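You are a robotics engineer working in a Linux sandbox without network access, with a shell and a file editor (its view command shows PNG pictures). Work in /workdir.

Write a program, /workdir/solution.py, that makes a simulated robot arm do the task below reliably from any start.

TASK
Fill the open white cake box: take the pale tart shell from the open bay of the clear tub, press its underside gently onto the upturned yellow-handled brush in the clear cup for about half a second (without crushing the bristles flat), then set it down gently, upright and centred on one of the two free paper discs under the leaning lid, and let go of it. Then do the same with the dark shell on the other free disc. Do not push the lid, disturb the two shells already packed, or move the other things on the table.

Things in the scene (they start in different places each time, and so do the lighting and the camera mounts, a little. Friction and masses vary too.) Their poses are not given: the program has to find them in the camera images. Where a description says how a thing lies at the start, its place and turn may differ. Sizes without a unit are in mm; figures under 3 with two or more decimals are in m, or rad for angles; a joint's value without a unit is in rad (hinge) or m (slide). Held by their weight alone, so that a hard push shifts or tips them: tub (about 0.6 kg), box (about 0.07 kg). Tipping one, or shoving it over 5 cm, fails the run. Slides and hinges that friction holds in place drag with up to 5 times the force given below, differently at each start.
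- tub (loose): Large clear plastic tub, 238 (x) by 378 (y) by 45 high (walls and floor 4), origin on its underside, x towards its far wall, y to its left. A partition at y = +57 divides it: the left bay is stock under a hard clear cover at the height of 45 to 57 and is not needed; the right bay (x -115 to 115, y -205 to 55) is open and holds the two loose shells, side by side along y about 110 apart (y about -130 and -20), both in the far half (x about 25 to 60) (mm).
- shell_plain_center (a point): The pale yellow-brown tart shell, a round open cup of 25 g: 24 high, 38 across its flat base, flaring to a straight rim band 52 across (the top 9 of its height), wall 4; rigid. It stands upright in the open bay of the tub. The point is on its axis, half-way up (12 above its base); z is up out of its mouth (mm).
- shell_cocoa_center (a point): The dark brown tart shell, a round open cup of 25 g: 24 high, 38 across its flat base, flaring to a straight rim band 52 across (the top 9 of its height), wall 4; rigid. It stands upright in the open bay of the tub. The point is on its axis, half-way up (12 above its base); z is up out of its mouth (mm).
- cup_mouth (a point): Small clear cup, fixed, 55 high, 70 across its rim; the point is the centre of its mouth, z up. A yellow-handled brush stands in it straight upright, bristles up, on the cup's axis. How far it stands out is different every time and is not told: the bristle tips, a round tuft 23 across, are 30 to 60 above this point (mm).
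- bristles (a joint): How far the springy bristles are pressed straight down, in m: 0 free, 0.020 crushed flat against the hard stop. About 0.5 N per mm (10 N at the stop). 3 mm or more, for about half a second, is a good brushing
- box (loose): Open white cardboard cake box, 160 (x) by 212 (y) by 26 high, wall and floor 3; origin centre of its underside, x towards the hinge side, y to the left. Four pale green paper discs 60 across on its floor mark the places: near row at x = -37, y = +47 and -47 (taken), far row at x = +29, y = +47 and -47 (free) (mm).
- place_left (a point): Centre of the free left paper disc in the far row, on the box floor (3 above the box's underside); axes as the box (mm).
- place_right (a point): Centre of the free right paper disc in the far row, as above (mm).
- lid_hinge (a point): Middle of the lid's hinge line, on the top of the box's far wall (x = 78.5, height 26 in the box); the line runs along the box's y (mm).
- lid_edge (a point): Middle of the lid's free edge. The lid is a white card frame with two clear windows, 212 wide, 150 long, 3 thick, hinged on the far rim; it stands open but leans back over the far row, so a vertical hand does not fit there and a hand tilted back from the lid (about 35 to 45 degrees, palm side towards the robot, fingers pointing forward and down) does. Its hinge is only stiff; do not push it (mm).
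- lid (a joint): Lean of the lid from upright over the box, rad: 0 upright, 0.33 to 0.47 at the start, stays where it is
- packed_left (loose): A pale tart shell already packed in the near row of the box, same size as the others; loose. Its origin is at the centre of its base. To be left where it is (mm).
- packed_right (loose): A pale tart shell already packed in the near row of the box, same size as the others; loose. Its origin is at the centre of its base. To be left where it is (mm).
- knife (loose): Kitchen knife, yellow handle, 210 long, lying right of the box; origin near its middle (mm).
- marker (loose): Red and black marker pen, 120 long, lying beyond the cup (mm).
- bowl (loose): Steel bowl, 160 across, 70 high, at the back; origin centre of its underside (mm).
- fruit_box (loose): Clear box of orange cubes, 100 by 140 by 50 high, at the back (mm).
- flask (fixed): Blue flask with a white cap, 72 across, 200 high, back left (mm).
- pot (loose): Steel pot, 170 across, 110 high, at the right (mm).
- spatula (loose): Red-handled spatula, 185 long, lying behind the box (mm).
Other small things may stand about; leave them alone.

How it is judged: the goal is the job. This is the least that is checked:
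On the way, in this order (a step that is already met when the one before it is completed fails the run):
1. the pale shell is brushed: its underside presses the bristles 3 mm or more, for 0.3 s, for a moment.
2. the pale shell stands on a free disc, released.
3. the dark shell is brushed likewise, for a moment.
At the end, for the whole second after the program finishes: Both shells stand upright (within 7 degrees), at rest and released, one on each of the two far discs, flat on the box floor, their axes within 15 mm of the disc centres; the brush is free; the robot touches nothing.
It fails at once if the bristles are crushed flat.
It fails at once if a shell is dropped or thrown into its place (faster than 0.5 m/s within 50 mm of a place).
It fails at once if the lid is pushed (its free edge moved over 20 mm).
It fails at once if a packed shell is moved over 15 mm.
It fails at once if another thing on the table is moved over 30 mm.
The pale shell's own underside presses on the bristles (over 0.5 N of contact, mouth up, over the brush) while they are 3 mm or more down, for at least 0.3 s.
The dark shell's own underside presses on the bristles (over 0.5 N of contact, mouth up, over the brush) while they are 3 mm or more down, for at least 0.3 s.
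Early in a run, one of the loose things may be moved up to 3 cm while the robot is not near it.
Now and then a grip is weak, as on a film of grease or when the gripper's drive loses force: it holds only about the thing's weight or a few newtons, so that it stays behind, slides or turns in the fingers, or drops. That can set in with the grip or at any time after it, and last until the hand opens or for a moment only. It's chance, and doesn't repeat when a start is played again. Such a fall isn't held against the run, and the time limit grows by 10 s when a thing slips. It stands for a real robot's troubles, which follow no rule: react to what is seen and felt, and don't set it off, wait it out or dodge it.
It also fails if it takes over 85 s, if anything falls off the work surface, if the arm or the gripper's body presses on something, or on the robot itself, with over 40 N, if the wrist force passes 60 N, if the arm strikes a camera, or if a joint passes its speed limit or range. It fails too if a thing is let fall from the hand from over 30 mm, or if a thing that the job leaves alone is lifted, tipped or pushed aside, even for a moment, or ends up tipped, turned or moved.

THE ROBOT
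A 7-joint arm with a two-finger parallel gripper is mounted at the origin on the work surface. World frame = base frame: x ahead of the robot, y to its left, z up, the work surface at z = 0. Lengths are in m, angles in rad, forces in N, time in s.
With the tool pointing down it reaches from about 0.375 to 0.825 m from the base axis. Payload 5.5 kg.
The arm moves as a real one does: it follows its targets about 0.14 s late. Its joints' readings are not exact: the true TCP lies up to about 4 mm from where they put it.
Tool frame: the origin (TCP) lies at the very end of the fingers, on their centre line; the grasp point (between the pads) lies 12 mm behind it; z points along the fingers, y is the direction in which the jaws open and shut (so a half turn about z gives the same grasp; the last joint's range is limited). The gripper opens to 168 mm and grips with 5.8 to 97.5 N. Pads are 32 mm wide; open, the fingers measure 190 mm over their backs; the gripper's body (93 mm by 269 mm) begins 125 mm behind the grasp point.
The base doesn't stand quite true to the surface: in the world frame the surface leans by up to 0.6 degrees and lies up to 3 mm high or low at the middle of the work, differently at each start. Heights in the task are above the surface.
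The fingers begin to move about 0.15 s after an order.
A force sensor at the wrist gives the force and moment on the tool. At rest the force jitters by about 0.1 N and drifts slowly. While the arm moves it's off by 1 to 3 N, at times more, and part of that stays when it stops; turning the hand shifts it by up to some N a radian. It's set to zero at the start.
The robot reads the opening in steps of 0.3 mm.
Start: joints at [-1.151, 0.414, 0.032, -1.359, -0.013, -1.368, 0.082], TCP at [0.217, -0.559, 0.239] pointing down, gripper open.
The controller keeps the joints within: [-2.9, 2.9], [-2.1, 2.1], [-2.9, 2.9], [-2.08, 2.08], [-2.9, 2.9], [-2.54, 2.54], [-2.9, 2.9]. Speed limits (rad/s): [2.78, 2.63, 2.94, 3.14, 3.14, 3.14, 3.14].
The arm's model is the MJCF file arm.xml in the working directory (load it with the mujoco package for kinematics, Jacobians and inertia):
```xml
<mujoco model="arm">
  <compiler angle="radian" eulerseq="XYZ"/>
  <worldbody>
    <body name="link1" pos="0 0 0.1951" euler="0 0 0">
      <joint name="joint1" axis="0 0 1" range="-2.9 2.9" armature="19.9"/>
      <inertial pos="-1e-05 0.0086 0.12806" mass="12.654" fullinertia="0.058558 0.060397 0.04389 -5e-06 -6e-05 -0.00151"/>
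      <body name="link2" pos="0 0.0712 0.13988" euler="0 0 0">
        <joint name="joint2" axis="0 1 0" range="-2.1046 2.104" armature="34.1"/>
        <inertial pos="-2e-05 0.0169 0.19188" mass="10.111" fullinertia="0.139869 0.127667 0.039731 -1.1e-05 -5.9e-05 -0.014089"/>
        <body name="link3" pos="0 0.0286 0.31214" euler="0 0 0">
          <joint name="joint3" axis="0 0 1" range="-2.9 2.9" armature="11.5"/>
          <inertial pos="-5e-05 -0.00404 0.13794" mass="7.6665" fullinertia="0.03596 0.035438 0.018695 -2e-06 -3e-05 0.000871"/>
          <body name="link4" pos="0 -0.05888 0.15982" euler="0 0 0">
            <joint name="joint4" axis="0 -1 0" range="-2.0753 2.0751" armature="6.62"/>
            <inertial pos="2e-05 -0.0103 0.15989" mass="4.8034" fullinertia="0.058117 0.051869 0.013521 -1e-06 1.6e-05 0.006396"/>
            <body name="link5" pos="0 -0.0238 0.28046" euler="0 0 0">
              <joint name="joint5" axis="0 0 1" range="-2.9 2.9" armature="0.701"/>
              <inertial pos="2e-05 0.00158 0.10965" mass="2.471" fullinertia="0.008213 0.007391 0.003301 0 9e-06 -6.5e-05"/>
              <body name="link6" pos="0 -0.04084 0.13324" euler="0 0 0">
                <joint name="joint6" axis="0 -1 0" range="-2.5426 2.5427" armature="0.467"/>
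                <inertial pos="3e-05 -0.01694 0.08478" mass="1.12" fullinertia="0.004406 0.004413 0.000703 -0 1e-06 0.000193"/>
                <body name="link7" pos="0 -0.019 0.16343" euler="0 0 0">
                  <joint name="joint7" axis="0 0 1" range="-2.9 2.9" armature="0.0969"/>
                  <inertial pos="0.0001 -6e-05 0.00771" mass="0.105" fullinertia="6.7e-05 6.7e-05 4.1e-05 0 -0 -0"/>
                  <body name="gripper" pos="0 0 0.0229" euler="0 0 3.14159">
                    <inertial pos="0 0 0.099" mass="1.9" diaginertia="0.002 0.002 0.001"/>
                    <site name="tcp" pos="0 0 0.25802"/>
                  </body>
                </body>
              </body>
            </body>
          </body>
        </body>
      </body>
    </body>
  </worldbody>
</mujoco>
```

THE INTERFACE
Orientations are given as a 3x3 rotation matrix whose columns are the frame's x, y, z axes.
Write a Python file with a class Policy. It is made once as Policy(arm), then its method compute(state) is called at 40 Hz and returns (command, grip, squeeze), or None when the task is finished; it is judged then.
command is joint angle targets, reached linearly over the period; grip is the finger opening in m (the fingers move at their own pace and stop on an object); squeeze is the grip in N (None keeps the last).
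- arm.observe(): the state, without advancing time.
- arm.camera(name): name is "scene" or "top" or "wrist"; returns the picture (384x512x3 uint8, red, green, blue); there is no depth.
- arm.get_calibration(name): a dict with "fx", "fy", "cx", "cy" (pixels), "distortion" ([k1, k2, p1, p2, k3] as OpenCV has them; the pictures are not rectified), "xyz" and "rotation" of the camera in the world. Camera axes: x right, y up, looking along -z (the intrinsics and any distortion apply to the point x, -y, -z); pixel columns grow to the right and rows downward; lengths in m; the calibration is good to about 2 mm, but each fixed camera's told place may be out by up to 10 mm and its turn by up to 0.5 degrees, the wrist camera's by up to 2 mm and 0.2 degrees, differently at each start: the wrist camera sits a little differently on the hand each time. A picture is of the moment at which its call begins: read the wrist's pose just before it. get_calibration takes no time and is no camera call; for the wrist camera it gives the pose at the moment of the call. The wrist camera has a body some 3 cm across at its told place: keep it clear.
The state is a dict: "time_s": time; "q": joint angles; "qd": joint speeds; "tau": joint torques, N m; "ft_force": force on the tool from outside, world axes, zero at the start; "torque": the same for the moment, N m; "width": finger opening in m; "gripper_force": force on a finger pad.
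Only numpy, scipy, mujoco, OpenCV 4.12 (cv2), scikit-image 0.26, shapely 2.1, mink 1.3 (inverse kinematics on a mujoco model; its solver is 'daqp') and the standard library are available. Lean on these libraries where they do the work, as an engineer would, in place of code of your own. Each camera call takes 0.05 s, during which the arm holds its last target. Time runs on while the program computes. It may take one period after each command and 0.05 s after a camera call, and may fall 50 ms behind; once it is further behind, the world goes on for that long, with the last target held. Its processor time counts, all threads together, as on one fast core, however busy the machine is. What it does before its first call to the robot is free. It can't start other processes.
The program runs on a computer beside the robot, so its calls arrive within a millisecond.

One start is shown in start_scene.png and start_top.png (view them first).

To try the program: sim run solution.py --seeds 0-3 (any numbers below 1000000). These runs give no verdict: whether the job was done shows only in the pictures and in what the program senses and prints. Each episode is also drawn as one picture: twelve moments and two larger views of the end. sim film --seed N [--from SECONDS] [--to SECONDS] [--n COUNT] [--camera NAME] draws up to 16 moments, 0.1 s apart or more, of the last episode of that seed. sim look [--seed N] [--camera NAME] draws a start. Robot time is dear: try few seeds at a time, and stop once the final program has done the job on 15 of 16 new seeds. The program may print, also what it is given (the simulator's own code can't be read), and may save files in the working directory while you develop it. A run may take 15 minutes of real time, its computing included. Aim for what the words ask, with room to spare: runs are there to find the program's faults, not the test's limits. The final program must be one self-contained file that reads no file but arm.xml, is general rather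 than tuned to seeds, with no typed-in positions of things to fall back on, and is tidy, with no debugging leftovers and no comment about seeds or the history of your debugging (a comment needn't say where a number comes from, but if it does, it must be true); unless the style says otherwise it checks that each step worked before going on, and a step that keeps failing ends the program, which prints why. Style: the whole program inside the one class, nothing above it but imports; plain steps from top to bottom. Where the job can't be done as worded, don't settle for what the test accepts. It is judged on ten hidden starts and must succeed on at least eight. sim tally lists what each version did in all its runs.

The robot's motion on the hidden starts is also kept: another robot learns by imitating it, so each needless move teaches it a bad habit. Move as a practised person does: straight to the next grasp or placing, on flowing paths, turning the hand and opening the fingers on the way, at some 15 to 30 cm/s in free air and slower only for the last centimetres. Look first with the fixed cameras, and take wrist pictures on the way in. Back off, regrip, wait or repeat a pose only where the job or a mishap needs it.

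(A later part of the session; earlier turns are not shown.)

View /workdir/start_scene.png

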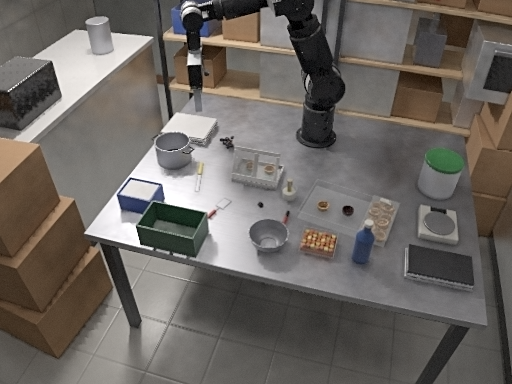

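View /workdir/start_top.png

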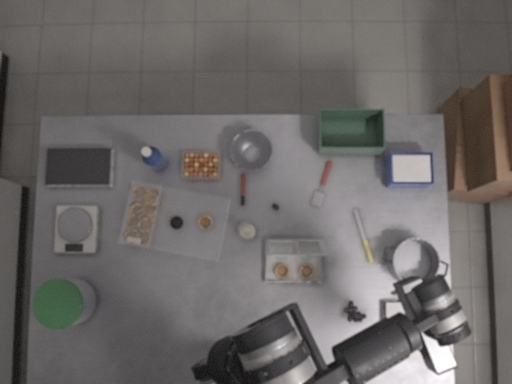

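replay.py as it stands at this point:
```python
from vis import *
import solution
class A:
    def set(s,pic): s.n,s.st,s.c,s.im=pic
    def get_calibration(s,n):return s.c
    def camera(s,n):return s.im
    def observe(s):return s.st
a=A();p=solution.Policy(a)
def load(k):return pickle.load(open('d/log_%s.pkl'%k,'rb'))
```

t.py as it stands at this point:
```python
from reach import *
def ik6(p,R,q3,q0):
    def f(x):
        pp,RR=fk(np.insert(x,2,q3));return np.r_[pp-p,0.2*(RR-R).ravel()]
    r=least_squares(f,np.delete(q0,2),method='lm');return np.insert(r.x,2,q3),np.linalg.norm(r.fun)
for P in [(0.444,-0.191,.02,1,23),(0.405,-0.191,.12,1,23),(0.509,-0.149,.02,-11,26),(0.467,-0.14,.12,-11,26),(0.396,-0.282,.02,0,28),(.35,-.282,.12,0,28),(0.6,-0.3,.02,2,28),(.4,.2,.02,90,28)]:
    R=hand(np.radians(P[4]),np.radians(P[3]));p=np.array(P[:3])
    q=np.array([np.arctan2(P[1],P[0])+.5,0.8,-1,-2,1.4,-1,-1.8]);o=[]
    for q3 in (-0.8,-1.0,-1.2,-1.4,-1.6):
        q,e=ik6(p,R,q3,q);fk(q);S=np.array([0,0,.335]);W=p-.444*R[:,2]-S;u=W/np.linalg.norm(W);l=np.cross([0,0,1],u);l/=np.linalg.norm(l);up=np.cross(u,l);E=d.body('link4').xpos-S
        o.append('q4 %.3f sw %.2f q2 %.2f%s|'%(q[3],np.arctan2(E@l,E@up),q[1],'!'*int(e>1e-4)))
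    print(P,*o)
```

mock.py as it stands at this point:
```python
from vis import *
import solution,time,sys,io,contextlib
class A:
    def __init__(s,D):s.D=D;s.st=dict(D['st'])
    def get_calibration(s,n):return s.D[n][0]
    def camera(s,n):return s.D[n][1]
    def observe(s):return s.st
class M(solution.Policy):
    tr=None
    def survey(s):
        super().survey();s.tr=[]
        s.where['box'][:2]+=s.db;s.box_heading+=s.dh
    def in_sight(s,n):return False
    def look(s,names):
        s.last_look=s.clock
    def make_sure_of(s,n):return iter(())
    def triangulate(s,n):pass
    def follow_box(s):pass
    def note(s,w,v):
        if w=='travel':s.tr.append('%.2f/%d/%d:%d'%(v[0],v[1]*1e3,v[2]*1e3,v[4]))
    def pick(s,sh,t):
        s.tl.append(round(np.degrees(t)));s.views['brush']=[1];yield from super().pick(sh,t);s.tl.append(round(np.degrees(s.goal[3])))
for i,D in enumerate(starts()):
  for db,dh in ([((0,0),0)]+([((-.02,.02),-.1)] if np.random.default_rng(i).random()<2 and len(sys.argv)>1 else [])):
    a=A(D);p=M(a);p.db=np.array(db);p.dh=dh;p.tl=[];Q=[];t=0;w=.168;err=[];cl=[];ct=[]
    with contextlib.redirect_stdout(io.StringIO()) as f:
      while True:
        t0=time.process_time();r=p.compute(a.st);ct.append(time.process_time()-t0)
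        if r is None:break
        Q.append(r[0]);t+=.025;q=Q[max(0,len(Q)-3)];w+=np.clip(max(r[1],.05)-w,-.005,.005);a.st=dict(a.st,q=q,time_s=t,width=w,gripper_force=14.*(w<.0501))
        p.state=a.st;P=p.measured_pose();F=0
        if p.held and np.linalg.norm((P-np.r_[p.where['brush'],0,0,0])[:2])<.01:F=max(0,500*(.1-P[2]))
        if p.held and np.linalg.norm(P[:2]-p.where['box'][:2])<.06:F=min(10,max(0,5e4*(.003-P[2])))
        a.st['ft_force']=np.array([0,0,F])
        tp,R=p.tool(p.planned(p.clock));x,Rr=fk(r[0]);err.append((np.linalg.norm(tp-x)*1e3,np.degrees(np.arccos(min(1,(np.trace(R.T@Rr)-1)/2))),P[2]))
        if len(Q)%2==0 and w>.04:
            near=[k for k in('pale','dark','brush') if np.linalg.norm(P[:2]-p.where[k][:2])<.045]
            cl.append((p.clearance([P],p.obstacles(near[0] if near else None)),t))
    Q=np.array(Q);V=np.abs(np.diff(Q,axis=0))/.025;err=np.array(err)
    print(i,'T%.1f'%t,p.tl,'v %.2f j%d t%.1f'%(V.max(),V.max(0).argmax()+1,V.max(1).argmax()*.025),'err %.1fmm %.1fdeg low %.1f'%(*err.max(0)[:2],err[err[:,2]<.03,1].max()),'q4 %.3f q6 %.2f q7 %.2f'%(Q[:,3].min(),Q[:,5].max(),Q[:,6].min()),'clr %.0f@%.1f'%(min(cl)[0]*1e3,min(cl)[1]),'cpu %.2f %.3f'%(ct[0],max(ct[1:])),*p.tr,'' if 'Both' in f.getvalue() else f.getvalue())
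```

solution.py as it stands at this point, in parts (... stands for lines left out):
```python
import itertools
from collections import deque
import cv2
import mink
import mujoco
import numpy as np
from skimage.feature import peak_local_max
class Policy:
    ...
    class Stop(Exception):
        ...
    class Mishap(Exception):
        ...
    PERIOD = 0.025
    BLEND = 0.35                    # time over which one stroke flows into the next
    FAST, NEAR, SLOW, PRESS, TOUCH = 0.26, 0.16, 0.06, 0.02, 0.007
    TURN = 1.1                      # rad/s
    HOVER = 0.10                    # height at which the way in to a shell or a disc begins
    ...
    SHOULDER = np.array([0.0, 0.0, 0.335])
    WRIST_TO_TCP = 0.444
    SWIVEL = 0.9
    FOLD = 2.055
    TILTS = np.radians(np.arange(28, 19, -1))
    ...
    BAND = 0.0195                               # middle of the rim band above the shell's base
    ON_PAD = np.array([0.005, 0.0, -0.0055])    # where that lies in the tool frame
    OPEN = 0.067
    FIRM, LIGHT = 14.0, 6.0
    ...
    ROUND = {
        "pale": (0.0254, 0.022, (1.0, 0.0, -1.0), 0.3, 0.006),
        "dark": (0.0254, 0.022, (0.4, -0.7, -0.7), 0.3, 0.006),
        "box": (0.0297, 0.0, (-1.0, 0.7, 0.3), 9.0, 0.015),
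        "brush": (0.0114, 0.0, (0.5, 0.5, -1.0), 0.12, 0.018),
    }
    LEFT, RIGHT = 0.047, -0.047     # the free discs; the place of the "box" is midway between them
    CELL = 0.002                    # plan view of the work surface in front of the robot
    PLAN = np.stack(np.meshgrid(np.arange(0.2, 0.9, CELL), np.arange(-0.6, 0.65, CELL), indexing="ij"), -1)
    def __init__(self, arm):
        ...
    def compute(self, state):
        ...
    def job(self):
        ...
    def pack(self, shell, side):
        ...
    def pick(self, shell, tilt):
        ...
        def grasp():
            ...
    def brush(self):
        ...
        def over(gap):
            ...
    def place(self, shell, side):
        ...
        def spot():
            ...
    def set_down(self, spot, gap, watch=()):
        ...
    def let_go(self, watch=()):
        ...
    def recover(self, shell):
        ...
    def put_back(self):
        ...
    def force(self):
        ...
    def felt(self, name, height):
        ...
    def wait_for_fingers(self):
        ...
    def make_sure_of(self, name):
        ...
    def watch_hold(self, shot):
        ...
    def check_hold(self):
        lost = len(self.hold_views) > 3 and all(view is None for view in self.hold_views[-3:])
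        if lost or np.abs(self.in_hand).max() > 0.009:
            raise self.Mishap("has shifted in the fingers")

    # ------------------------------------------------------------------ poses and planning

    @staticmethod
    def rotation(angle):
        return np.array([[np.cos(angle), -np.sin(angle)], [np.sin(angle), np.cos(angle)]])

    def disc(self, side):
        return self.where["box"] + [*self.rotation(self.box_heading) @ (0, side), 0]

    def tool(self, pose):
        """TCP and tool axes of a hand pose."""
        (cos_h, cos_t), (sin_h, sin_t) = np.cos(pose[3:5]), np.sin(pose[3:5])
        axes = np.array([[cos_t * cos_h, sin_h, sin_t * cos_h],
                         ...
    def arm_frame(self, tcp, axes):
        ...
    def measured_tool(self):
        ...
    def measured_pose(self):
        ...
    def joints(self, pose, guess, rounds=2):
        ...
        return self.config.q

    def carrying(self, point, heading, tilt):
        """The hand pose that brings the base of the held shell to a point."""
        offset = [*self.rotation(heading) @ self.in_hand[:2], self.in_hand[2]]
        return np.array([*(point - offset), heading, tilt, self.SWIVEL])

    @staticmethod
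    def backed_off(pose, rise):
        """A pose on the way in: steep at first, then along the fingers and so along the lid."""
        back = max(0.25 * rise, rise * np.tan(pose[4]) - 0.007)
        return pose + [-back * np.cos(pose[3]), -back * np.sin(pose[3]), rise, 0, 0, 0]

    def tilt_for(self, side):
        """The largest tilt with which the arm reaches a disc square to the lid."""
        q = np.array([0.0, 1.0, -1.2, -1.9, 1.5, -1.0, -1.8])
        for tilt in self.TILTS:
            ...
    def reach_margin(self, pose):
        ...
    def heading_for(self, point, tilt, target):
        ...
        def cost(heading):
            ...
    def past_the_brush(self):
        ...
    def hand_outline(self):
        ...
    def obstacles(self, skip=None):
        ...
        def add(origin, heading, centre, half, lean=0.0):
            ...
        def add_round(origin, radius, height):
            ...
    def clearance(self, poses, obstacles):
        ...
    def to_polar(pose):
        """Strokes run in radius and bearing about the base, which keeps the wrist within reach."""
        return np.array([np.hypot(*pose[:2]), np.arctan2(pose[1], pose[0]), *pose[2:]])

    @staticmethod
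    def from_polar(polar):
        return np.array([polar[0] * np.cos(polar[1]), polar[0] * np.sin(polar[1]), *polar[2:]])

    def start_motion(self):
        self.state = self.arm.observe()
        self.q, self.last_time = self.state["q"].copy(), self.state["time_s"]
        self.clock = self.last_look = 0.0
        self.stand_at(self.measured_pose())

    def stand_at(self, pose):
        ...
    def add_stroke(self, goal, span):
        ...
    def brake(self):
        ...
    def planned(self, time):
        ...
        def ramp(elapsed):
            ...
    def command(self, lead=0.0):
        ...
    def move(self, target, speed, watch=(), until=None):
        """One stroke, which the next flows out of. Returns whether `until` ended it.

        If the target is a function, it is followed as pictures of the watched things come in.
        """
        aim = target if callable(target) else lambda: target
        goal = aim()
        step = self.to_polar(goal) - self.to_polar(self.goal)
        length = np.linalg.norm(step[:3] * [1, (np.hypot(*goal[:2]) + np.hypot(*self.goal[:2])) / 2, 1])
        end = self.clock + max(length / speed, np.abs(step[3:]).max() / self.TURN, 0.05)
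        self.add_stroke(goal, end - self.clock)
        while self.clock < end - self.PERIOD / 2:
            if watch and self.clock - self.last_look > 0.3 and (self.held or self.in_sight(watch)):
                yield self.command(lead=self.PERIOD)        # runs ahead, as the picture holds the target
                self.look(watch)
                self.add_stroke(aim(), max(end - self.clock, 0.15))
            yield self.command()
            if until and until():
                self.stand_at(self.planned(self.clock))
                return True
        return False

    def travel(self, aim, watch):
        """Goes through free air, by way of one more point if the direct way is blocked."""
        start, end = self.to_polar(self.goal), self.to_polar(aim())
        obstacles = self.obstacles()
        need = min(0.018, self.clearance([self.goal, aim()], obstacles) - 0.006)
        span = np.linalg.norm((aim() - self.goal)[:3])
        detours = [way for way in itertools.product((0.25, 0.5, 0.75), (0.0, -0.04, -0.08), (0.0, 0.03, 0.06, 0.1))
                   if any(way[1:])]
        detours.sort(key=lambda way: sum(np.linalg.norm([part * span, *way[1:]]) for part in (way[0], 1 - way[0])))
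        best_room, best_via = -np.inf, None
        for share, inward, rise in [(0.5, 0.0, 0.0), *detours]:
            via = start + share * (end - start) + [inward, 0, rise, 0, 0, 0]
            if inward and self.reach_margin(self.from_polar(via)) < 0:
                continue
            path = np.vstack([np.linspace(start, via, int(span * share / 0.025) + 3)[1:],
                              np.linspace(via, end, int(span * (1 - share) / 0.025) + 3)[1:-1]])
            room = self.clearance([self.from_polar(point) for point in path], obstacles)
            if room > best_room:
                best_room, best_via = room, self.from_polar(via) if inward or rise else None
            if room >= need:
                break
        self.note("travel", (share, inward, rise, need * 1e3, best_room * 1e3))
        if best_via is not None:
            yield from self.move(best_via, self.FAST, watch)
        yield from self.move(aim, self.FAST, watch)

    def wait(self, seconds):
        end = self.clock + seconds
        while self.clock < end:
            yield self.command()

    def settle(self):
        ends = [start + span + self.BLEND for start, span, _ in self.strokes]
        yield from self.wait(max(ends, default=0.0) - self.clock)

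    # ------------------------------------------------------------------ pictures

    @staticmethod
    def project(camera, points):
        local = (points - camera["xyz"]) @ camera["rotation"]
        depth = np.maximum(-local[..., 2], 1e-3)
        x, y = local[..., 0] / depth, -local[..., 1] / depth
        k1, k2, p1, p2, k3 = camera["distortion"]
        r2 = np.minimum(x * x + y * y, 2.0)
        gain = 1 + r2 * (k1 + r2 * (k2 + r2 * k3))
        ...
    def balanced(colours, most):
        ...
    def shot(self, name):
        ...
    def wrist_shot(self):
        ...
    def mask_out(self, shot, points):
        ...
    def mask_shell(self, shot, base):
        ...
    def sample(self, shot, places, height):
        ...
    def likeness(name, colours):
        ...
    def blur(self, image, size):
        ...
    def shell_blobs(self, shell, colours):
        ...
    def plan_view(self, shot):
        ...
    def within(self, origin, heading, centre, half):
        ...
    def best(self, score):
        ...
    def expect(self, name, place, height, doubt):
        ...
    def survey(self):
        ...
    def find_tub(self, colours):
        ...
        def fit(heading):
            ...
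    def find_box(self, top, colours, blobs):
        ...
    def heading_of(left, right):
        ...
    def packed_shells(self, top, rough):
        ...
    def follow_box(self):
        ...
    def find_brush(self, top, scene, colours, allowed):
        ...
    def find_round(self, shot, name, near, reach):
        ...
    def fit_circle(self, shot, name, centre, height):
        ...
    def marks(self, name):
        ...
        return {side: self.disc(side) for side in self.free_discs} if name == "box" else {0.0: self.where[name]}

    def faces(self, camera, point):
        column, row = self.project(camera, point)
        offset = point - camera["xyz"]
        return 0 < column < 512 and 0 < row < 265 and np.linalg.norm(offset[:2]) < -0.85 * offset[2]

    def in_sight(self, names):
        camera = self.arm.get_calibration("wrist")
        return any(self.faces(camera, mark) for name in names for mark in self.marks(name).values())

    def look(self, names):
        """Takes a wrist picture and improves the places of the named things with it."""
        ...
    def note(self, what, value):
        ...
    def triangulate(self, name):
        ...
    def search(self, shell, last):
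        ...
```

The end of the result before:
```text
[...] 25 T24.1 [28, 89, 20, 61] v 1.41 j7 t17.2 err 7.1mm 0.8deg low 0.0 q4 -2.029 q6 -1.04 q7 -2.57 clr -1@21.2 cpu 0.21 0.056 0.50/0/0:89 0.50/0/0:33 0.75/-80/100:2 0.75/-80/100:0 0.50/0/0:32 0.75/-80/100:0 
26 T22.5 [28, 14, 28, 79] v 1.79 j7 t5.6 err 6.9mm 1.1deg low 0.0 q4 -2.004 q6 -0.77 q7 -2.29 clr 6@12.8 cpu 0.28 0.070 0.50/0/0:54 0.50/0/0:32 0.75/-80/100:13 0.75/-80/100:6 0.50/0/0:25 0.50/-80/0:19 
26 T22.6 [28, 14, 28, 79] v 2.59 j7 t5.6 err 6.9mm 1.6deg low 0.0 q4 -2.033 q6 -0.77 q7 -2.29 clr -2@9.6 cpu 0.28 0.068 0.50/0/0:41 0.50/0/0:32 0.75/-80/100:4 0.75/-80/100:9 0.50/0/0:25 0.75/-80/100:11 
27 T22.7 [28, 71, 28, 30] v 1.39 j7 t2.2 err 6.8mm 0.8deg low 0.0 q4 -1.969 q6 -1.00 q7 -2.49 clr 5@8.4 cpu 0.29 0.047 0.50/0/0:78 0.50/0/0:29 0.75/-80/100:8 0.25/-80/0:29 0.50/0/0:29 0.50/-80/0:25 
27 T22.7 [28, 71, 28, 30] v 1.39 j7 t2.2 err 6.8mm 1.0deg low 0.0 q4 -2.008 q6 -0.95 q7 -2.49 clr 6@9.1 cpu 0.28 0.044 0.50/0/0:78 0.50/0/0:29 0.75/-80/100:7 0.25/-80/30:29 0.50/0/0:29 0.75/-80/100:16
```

```bash
cd /workdir; python - <<'E'
s=open('solution.py').read()
a=s.index("    def travel(");b=s.index("    def wait(")
s=s[:a]+'''    def travel(self, aim, watch):
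        """Goes through free air by the shortest route that is clear."""
        start, end = self.goal, aim()
        obstacles = self.obstacles()
        need = min(0.02, self.clearance([start, end], obstacles) - 0.005)
        best_room, best = -np.inf, []
        for route in self.routes(start, end):
            corners = [self.to_polar(pose) for pose in (start, *route, end)]
            path = [self.from_polar(point) for a, b in zip(corners, corners[1:])
                    for point in np.linspace(a, b, int(self.length(a, b) / 0.025) + 2)[1:]]
            room = self.clearance(path, obstacles)
            if room > best_room:
                best_room, best = room, route
            if room >= need:
                break
        self.note("travel", (best, need * 1e3, best_room * 1e3))
        for via in best:
            yield from self.move(via, self.FAST, watch)
        yield from self.move(aim, self.FAST, watch)

    def routes(self, start, end):
        """Lists of points on the way, shortest first: direct, arched, sideways past the lid, over everything."""
        middle = self.from_polar((self.to_polar(start) + self.to_polar(end)) / 2)
        routes = [[middle + [0, 0, rise, 0, 0, 0]] for rise in (0.03, 0.06)]
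        for near, far in ((start, end), (end, start)):
            side = self.rotation(near[3])[:, 1]
            offset = side @ (far - near)[:2]
            if np.linalg.norm(near[:2] - self.where["box"][:2]) < 0.15:
                routes += [[self.backed_off(near, rise) + [*side * np.clip(offset, -slide, slide), 0, 0, 0, 0]]
                           for slide in (0.06, 0.12, 0.18, 0.24) for rise in (0.015, 0.045, 0.09)]
        routes += [[self.backed_off(pose, height - pose[2]) for pose in (start, end) if pose[2] < height - 0.01]
                   for height in (0.15, 0.2)]

        def length(route):
            corners = [self.to_polar(pose) for pose in (start, *route, end)]
            return sum(map(self.length, corners, corners[1:]))

        return [[], *sorted(routes, key=length)]

'''+s[b:]
s=s.replace('''        step = self.to_polar(goal) - self.to_polar(self.goal)
        length = np.linalg.norm(step[:3] * [1, (np.hypot(*goal[:2]) + np.hypot(*self.goal[:2])) / 2, 1])
        end = self.clock + max(length / speed, np.abs(step[3:]).max() / self.TURN, 0.05)
''','''        length = self.length(self.to_polar(self.goal), self.to_polar(goal))
        end = self.clock + max(length / speed, np.abs(goal - self.goal)[3:].max() / self.TURN, 0.05)
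''')
s=s.replace('''    def start_motion(''','''    @staticmethod
    def length(start, end):
        return np.linalg.norm((end - start)[:3] * [1, (start[0] + end[0]) / 2, 1])

    def start_motion(''')
open('solution.py','w').write(s)
s=open('mock.py').read()
s=s.replace("'%.2f/%d/%d:%d'%(v[0],v[1]*1e3,v[2]*1e3,v[4])","'%s:%d'%([int(x[2]*1e3) for x in v[0]],v[2])")
s=s.replace("    def in_sight","    def command(s,lead=0):return super().command()\n    def in_sight")
open('mock.py','w').write(s)
E
python mock.py 1; cat > t.py <<'E'
from replay import *
for P,h in [((.424,-.171),-.08),((.444,-.191),0)]:
  q = np.array([0.0, 1.0, -1.2, -1.9, 1.5, -1.0, -1.8])
  for t in p.TILTS:
    pose=np.array([*P,.003,h,t,.9]);q=p.joints(pose,q,5);p.state={'q':q};print(q,p.measured_pose()-pose)
E
python t.py
```

```text
0 T24.0 [28, 83, 28, 30] v 2.80 j3 t20.5 err 36.8mm 7.6deg low 0.0 q4 -2.055 q6 -0.82 q7 -2.32 clr 1@21.0 cpu 0.39 0.046 []:66 []:27 [193]:20 [193]:20 []:30 [118]:20 
0 T24.3 [28, 83, 22, 30] v 1.28 j7 t20.9 err 1.4mm 1.5deg low 0.0 q4 -2.055 q6 -0.84 q7 -2.32 clr 8@22.7 cpu 0.35 0.054 []:66 []:27 [200, 200]:23 [193]:24 []:30 [118]:9 
1 T23.2 [28, 69, 28, 41] v 1.50 j6 t20.0 err 7.0mm 2.3deg low 0.0 q4 -2.055 q6 -1.07 q7 -2.09 clr 8@16.2 cpu 0.38 0.043 []:69 []:28 [193]:20 [193]:20 []:22 [118]:20 
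1 T23.5 [28, 69, 26, 21] v 2.80 j2 t20.3 err 32.7mm 5.5deg low 0.0 q4 -2.055 q6 -0.83 q7 -2.09 clr -1@20.5 cpu 0.33 0.049 []:69 []:28 [200, 200]:23 [193]:24 []:22 [118]:16 
2 T23.2 [28, 22, 28, 36] v 1.30 j1 t1.1 err 0.0mm 0.0deg low 0.0 q4 -1.965 q6 -0.79 q7 -2.06 clr 9@21.1 cpu 0.34 0.022 []:71 []:33 []:22 [118]:20 []:27 []:24 
2 T23.0 [28, 22, 28, 36] v 1.30 j1 t1.1 err 0.0mm 0.0deg low 0.0 q4 -1.965 q6 -0.79 q7 -2.06 clr 9@20.8 cpu 0.33 0.020 []:71 []:33 []:23 [118]:20 []:27 []:23 
3 T24.3 [28, 68, 28, 73] v 1.19 j1 t1.0 err 0.0mm 0.0deg low 0.0 q4 -2.054 q6 -1.10 q7 -2.20 clr 9@22.1 cpu 0.30 0.043 []:63 []:25 [200, 200]:23 [193]:21 []:30 [118]:20 
3 T24.0 [28, 68, 28, 73] v 2.80 j2 t20.7 err 32.4mm 6.6deg low 0.0 q4 -2.055 q6 -1.06 q7 -2.20 clr 3@21.0 cpu 0.35 0.038 []:63 []:25 [200, 200]:23 [193]:20 []:30 [118]:20 
4 T22.9 [28, 13, 28, 36] v 1.32 j1 t1.0 err 0.0mm 0.0deg low 0.0 q4 -1.973 q6 -0.78 q7 -2.17 clr 8@15.9 cpu 0.28 0.034 []:71 []:32 [118]:20 [193]:22 []:28 []:23 
4 T22.6 [28, 13, 28, 36] v 1.32 j1 t1.0 err 0.0mm 0.0deg low 0.0 q4 -1.973 q6 -0.78 q7 -2.17 clr 8@15.7 cpu 0.28 0.025 []:71 []:32 [118]:21 [193]:21 []:28 []:24 
5 T24.8 [28, 68, 28, 104] v 1.15 j1 t1.1 err 0.0mm 0.0deg low 0.0 q4 -1.958 q6 -1.07 q7 -2.54 clr 9@10.7 cpu 0.29 0.032 []:76 []:29 [193]:20 [193]:21 []:32 [118]:20 
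5 T24.6 [28, 68, 28, 104] v 1.16 j7 t21.2 err 0.0mm 0.0deg low 0.0 q4 -2.003 q6 -0.99 q7 -2.54 clr 9@10.6 cpu 0.22 0.034 []:76 []:29 [193]:20 [193]:20 []:32 [118]:20 
6 T22.7 [28, 41, 23, 81] v 2.80 j6 t19.5 err 31.6mm 5.4deg low 0.0 q4 -2.055 q6 -1.01 q7 -2.39 clr 3@19.6 cpu 0.29 0.041 []:33 [134]:35 [200, 200]:23 [200, 200]:27 []:26 [118]:10 
6 T24.2 [26, 36, 28, 86] v 2.80 j6 t19.8 err 50.7mm 12.0deg low 12.0 q4 -2.055 q6 -1.08 q7 -2.55 clr -2@22.1 cpu 0.25 0.038 []:24 [134]:36 [200, 200]:18 [200, 200]:23 []:25 [200, 200]:23 Stopped at 24.2 s: no floor was felt under the shell.

7 T22.1 [28, 60, 28, 72] v 1.46 j7 t2.4 err 0.0mm 0.0deg low 0.0 q4 -1.979 q6 -1.11 q7 -2.50 clr 9@20.0 cpu 0.24 0.015 []:66 []:21 [193]:20 [118]:20 []:23 [118]:20 
7 T22.1 [28, 60, 28, 72] v 1.46 j7 t2.4 err 0.0mm 0.0deg low 0.0 q4 -1.979 q6 -1.05 q7 -2.50 clr 9@19.9 cpu 0.33 0.028 []:66 []:21 [193]:20 [193]:21 []:23 [118]:20 
8 T23.1 [28, 11, 28, 39] v 1.27 j1 t1.0 err 0.0mm 0.0deg low 0.0 q4 -1.947 q6 -0.78 q7 -2.16 clr 9@10.0 cpu 0.23 0.024 []:74 []:30 []:25 [193]:21 []:33 []:25 
8 T22.8 [28, 11, 28, 39] v 1.27 j1 t1.0 err 0.0mm 0.0deg low 0.0 q4 -1.947 q6 -0.78 q7 -2.16 clr 9@20.6 cpu 0.20 0.023 []:74 []:30 []:25 [193]:21 []:33 []:24 
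9 T23.8 [28, 60, 28, 78] v 1.30 j1 t1.0 err 0.0mm 0.0deg low 0.0 q4 -1.969 q6 -1.08 q7 -2.30 clr 9@21.6 cpu 0.20 0.018 []:63 []:29 [193]:20 [118]:20 []:32 [118]:20 
9 T23.7 [28, 60, 28, 78] v 1.30 j1 t1.0 err 0.0mm 0.0deg low 0.0 q4 -1.969 q6 -1.02 q7 -2.30 clr 9@21.5 cpu 0.21 0.013 []:63 []:29 [193]:20 [118]:20 []:32 [118]:21 
10 T24.7 [28, 74, 28, 84] v 1.27 j1 t1.1 err 0.0mm 0.0deg low 0.0 q4 -1.954 q6 -1.09 q7 -2.60 clr 9@22.5 cpu 0.24 0.030 []:81 []:34 [200, 200]:23 [193]:21 []:29 [193]:20 
10 T24.5 [28, 74, 28, 84] v 1.27 j1 t1.1 err 0.0mm 0.0deg low 0.0 q4 -1.989 q6 -1.09 q7 -2.60 clr 9@22.3 cpu 0.20 0.023 []:81 []:34 [200, 200]:23 [193]:21 []:29 [193]:20 
11 T23.2 [28, 114, 26, 69] v 1.34 j7 t17.2 err 0.0mm 0.0deg low 0.0 q4 -2.046 q6 -0.82 q7 -2.80 clr 9@11.0 cpu 0.22 0.023 []:82 []:28 [200, 200]:24 []:21 []:27 [118]:17 
11 T23.4 [24, 79, 23, 74] v 1.43 j7 t17.4 err 0.0mm 0.0deg low 0.0 q4 -2.040 q6 -0.80 q7 -2.51 clr 10@21.7 cpu 0.23 0.018 []:67 []:29 [200, 200]:13 [118]:15 []:27 [118]:11 
12 T24.3 [28, 19, 28, 102] v 1.47 j7 t20.8 err 0.0mm 0.0deg low 0.0 q4 -1.988 q6 -0.81 q7 -2.63 clr 9@22.1 cpu 0.21 0.021 []:65 []:30 [200, 200]:23 [193]:21 []:24 [148]:20 
12 T24.3 [28, 19, 28, 102] v 1.60 j7 t20.9 err 0.0mm 0.0deg low 0.0 q4 -2.026 q6 -0.81 q7 -2.63 clr 9@22.1 cpu 0.21 0.023 []:65 []:24 [200, 200]:24 [193]:20 []:19 [118]:15 
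13 T24.1 [28, 17, 28, 100] v 1.18 j1 t1.0 err 0.0mm 0.0deg low 0.0 q4 -1.935 q6 -0.78 q7 -2.44 clr 9@21.9 cpu 0.23 0.034 []:67 []:31 [193]:21 [193]:22 []:26 [118]:21 
13 T24.0 [28, 17, 28, 100] v 1.18 j1 t1.0 err 0.0mm 0.0deg low 0.0 q4 -1.935 q6 -0.78 q7 -2.44 clr 9@10.7 cpu 0.21 0.034 []:67 []:31 [193]:21 [193]:21 []:26 [118]:20 
14 T24.0 [28, 66, 28, 36] v 1.22 j7 t2.8 err 0.0mm 0.0deg low 0.0 q4 -2.032 q6 -0.89 q7 -2.40 clr 9@21.9 cpu 0.29 0.035 []:77 []:27 [200, 200]:24 [193]:20 []:23 [118]:21 
14 T23.9 [28, 66, 28, 36] v 1.22 j7 t2.8 err 0.2mm 0.2deg low 0.0 q4 -2.055 q6 -0.81 q7 -2.40 clr 10@21.7 cpu 0.27 0.032 []:77 []:27 [200, 200]:24 [193]:20 []:23 [118]:21 
15 T23.7 [28, 59, 28, 100] v 1.17 j1 t1.0 err 0.0mm 0.0deg low 0.0 q4 -1.971 q6 -1.05 q7 -2.65 clr 9@21.6 cpu 0.28 0.022 []:67 []:26 [200, 200]:23 [118]:20 []:32 [118]:21 
15 T23.5 [28, 59, 28, 100] v 1.23 j7 t20.1 err 0.0mm 0.0deg low 0.0 q4 -1.971 q6 -0.97 q7 -2.65 clr 9@21.3 cpu 0.27 0.017 []:67 []:25 [200, 200]:23 [118]:22 []:32 [118]:21 
16 T22.9 [28, 45, 28, 77] v 1.44 j7 t19.5 err 0.0mm 0.0deg low 0.0 q4 -1.960 q6 -0.83 q7 -2.39 clr 9@20.7 cpu 0.32 0.028 []:80 []:26 [200, 200]:23 []:24 []:31 [118]:21 
16 T22.8 [28, 45, 28, 77] v 1.84 j7 t19.4 err 0.0mm 0.0deg low 0.0 q4 -1.991 q6 -0.74 q7 -2.39 clr 9@20.6 cpu 0.30 0.025 []:80 []:26 [200, 200]:24 []:27 []:31 [118]:21 
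17 T21.3 [28, 30, 28, 15] v 1.31 j1 t0.9 err 0.0mm 0.0deg low 0.0 q4 -1.994 q6 -0.81 q7 -2.18 clr 9@19.1 cpu 0.35 0.047 []:49 []:25 [118]:21 [193]:21 []:30 []:23 
17 T21.1 [28, 30, 28, 15] v 1.31 j1 t0.9 err 0.0mm 0.0deg low 0.0 q4 -2.018 q6 -0.81 q7 -2.18 clr 9@8.8 cpu 0.30 0.036 []:49 []:25 [118]:21 [193]:20 []:30 []:21 
18 T24.8 [28, 19, 28, 19] v 1.07 j1 t1.0 err 0.0mm 0.0deg low 0.0 q4 -1.960 q6 -0.77 q7 -1.76 clr 9@22.7 cpu 0.31 0.039 []:83 []:29 [200, 200]:23 [193]:21 []:29 [118]:21 
18 T24.6 [28, 19, 28, 19] v 1.07 j1 t1.0 err 0.0mm 0.0deg low 0.0 q4 -1.984 q6 -0.77 q7 -1.73 clr 9@22.4 cpu 0.33 0.054 []:83 []:29 [200, 200]:24 [193]:21 []:29 [118]:21 
19 T22.2 [28, 13, 28, 66] v 1.26 j1 t1.0 err 0.0mm 0.0deg low 0.0 q4 -1.963 q6 -0.81 q7 -2.32 clr 9@20.1 cpu 0.31 0.038 []:60 []:28 [200, 200]:23 [193]:21 []:24 [193]:23 
19 T22.0 [28, 13, 28, 66] v 1.44 j7 t18.6 err 0.0mm 0.0deg low 0.0 q4 -2.053 q6 -0.81 q7 -2.32 clr 9@19.8 cpu 0.35 0.027 []:48 []:20 [193]:15 [193]:20 []:20 [148]:20 
20 T21.5 [28, 15, 28, 23] v 1.33 j7 t5.4 err 0.0mm 0.0deg low 0.0 q4 -1.956 q6 -0.80 q7 -2.06 clr 9@19.4 cpu 0.31 0.045 []:52 []:26 []:24 [193]:21 []:28 []:22 
20 T21.7 [28, 15, 28, 23] v 1.47 j7 t18.5 err 0.0mm 0.0deg low 0.0 q4 -1.989 q6 -0.80 q7 -2.06 clr 9@19.5 cpu 0.31 0.021 []:49 []:26 []:24 [193]:21 []:28 [118]:21 
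21 T25.1 [28, 26, 28, 106] v 1.34 j1 t1.1 err 0.0mm 0.0deg low 0.0 q4 -2.049 q6 -0.81 q7 -2.53 clr 9@22.9 cpu 0.21 0.022 []:59 []:32 [200, 200]:23 [193]:20 []:28 [200, 200]:23 
21 T24.5 [28, 26, 24, 16] v 1.34 j1 t1.1 err 0.4mm 0.4deg low 0.0 q4 -2.055 q6 -0.81 q7 -1.94 clr 9@11.3 cpu 0.20 0.034 []:46 []:32 [200, 200]:23 [193]:23 []:29 [200, 200]:13 
22 T22.6 [28, 57, 28, 54] v 1.39 j7 t2.4 err 0.0mm 0.0deg low 0.0 q4 -1.984 q6 -0.97 q7 -2.40 clr 9@20.4 cpu 0.30 0.023 []:63 []:28 [200, 200]:23 [193]:21 []:26 [118]:21 
22 T22.4 [28, 57, 28, 54] v 1.39 j7 t2.4 err 0.0mm 0.0deg low 0.0 q4 -2.018 q6 -0.87 q7 -2.40 clr 9@20.3 cpu 0.21 0.022 []:63 []:28 [200, 200]:24 [193]:20 []:27 [118]:21 
23 T23.0 [28, 7, 28, 14] v 2.80 j2 t19.7 err 30.1mm 5.1deg low 0.0 q4 -2.055 q6 -0.79 q7 -1.96 clr 1@19.9 cpu 0.24 0.028 []:50 []:27 [200, 200]:23 [193]:20 []:32 [148]:20 
23 T24.5 [28, 7, 23, 14] v 1.91 j7 t5.1 err 0.0mm 0.0deg low 0.0 q4 -2.053 q6 -0.80 q7 -2.46 clr 9@10.3 cpu 0.24 0.039 []:39 []:27 [200, 200]:24 [200, 200]:27 []:32 [118]:11 
24 T24.7 [28, 33, 27, 47] v 1.27 j1 t1.0 err 0.0mm 0.0deg low 0.0 q4 -2.037 q6 -1.00 q7 -2.05 clr 9@10.6 cpu 0.24 0.043 []:68 []:27 [200, 200]:23 [193]:21 []:30 [200, 200]:20 
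24 T24.0 [28, 33, 21, 27] v 2.21 j6 t20.7 err 1.7mm 1.7deg low 0.0 q4 -2.055 q6 -0.85 q7 -2.04 clr 5@20.9 cpu 0.28 0.048 []:60 []:27 [200, 200]:24 [193]:24 []:31 [118]:7 
25 T25.2 [28, 89, 28, 66] v 1.26 j7 t2.4 err 1.0mm 0.9deg low 0.0 q4 -2.055 q6 -1.11 q7 -2.57 clr 9@23.0 cpu 0.29 0.040 []:79 []:34 [200, 200]:23 [193]:20 []:32 [200, 200]:23 
25 T25.0 [28, 89, 20, 61] v 2.68 j6 t21.8 err 1.6mm 1.6deg low 0.0 q4 -2.055 q6 -1.04 q7 -2.57 clr 2@22.0 cpu 0.19 0.029 []:79 []:34 [200, 200]:23 [200, 200]:27 []:33 [118]:5 
26 T23.3 [28, 14, 28, 79] v 1.23 j1 t1.0 err 0.8mm 0.9deg low 0.0 q4 -2.055 q6 -0.77 q7 -2.29 clr 9@21.1 cpu 0.20 0.023 []:54 []:33 [200, 200]:23 [193]:20 []:26 [118]:20 
26 T23.6 [28, 14, 28, 79] v 1.32 j7 t5.6 err 0.5mm 0.5deg low 0.0 q4 -2.055 q6 -0.77 q7 -2.29 clr 9@21.5 cpu 0.20 0.021 []:41 []:33 [200, 200]:23 [193]:20 []:26 [200, 200]:23 
27 T23.2 [28, 71, 28, 30] v 1.39 j7 t2.2 err 0.0mm 0.0deg low 0.0 q4 -1.967 q6 -1.00 q7 -2.49 clr 9@21.0 cpu 0.24 0.040 []:72 []:30 [200, 200]:23 [193]:21 []:28 [118]:21 
27 T23.0 [28, 71, 28, 30] v 1.39 j7 t2.2 err 0.0mm 0.0deg low 0.0 q4 -2.002 q6 -0.91 q7 -2.49 clr 9@20.8 cpu 0.25 0.034 []:72 []:30 [200, 200]:24 [193]:20 []:28 [118]:21 
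[ 0.3417  1.2636 -1.4915 -2.0334  1.8184 -1.4    -1.9277] [ 0.0675 -0.0043  0.0362  0.2329 -0.0198  0.3672]
[ 0.3895  0.9124 -1.2186 -2.0534  1.6016 -1.     -1.8301] [ 0.0565  0.0204  0.0272  0.2069 -0.0203 -0.0363]
[ 0.3893  1.272  -1.4958 -2.0549  1.8001 -1.4    -1.8327] [ 0.0557  0.0171  0.0293  0.1796 -0.0031  0.3788]
[ 0.3932  0.9292 -1.2231 -2.055   1.5829 -1.     -1.7673] [ 0.0448  0.018   0.0198  0.1613 -0.0135 -0.0195]
[ 0.3821  1.287  -1.4977 -2.055   1.7831 -1.4    -1.7857] [0.0436 0.0119 0.0221 0.1342 0.0044 0.3936]
[ 0.3903  0.9436 -1.2252 -2.055   1.5625 -1.     -1.7147] [ 0.0329  0.0138  0.013   0.1207 -0.0069 -0.0054]
[ 0.3703  1.2989 -1.4984 -2.055   1.7628 -1.4    -1.7371] [0.0301 0.0058 0.0155 0.0828 0.0107 0.4055]
[ 0.3525  1.0296 -1.2781 -2.055   1.5685 -1.092  -1.6457] [ 0.0064  0.0007  0.0024  0.0206 -0.0195  0.0879]
[ 0.3539  1.0766 -1.3115 -2.055   1.5852 -1.138  -1.6338] [ 0.0008 -0.0004  0.0002  0.0022 -0.0149  0.1408]
[ 0.2597  1.2373 -1.4382 -2.0549  1.835  -1.4164 -1.9906] [0.0382 0.0068 0.0265 0.1238 0.0126 0.3154]
[ 0.2297  0.9348 -1.1733 -2.055   1.6297 -1.0622 -1.9337] [ 0.0214  0.013   0.0094  0.0977 -0.012  -0.0408]
[ 0.2067  1.134  -1.3192 -2.055   1.718  -1.2812 -1.8915] [ 0.0021 -0.0006  0.0009  0.0094 -0.0201  0.1795]
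[ 0.2162  1.0716 -1.2735 -2.055   1.6772 -1.1987 -1.8686] [ 0.0007 -0.0005  0.0002  0.0034 -0.012   0.1104]
[ 0.2229  0.9991 -1.2188 -2.055   1.6285 -1.1055 -1.842 ] [ 0.0002 -0.0001  0.0001  0.0007 -0.003   0.0307]
[ 0.2257  0.9435 -1.1733 -2.0461  1.5734 -1.0339 -1.801 ] [ 0.      0.      0.     -0.0001 -0.0001 -0.0298]
[ 0.2361  0.9424 -1.1718 -2.0311  1.5449 -1.0248 -1.7636] [ 0.      0.      0.     -0.0001 -0.0001 -0.0294]
[ 0.2459  0.9429 -1.171  -2.016   1.5171 -1.0184 -1.7268] [ 0.      0.      0.     -0.     -0.0001 -0.0274]
[ 0.2548  0.9436 -1.1697 -2.0008  1.4892 -1.0129 -1.6904] [ 0.      0.      0.     -0.     -0.0001 -0.0255]
```

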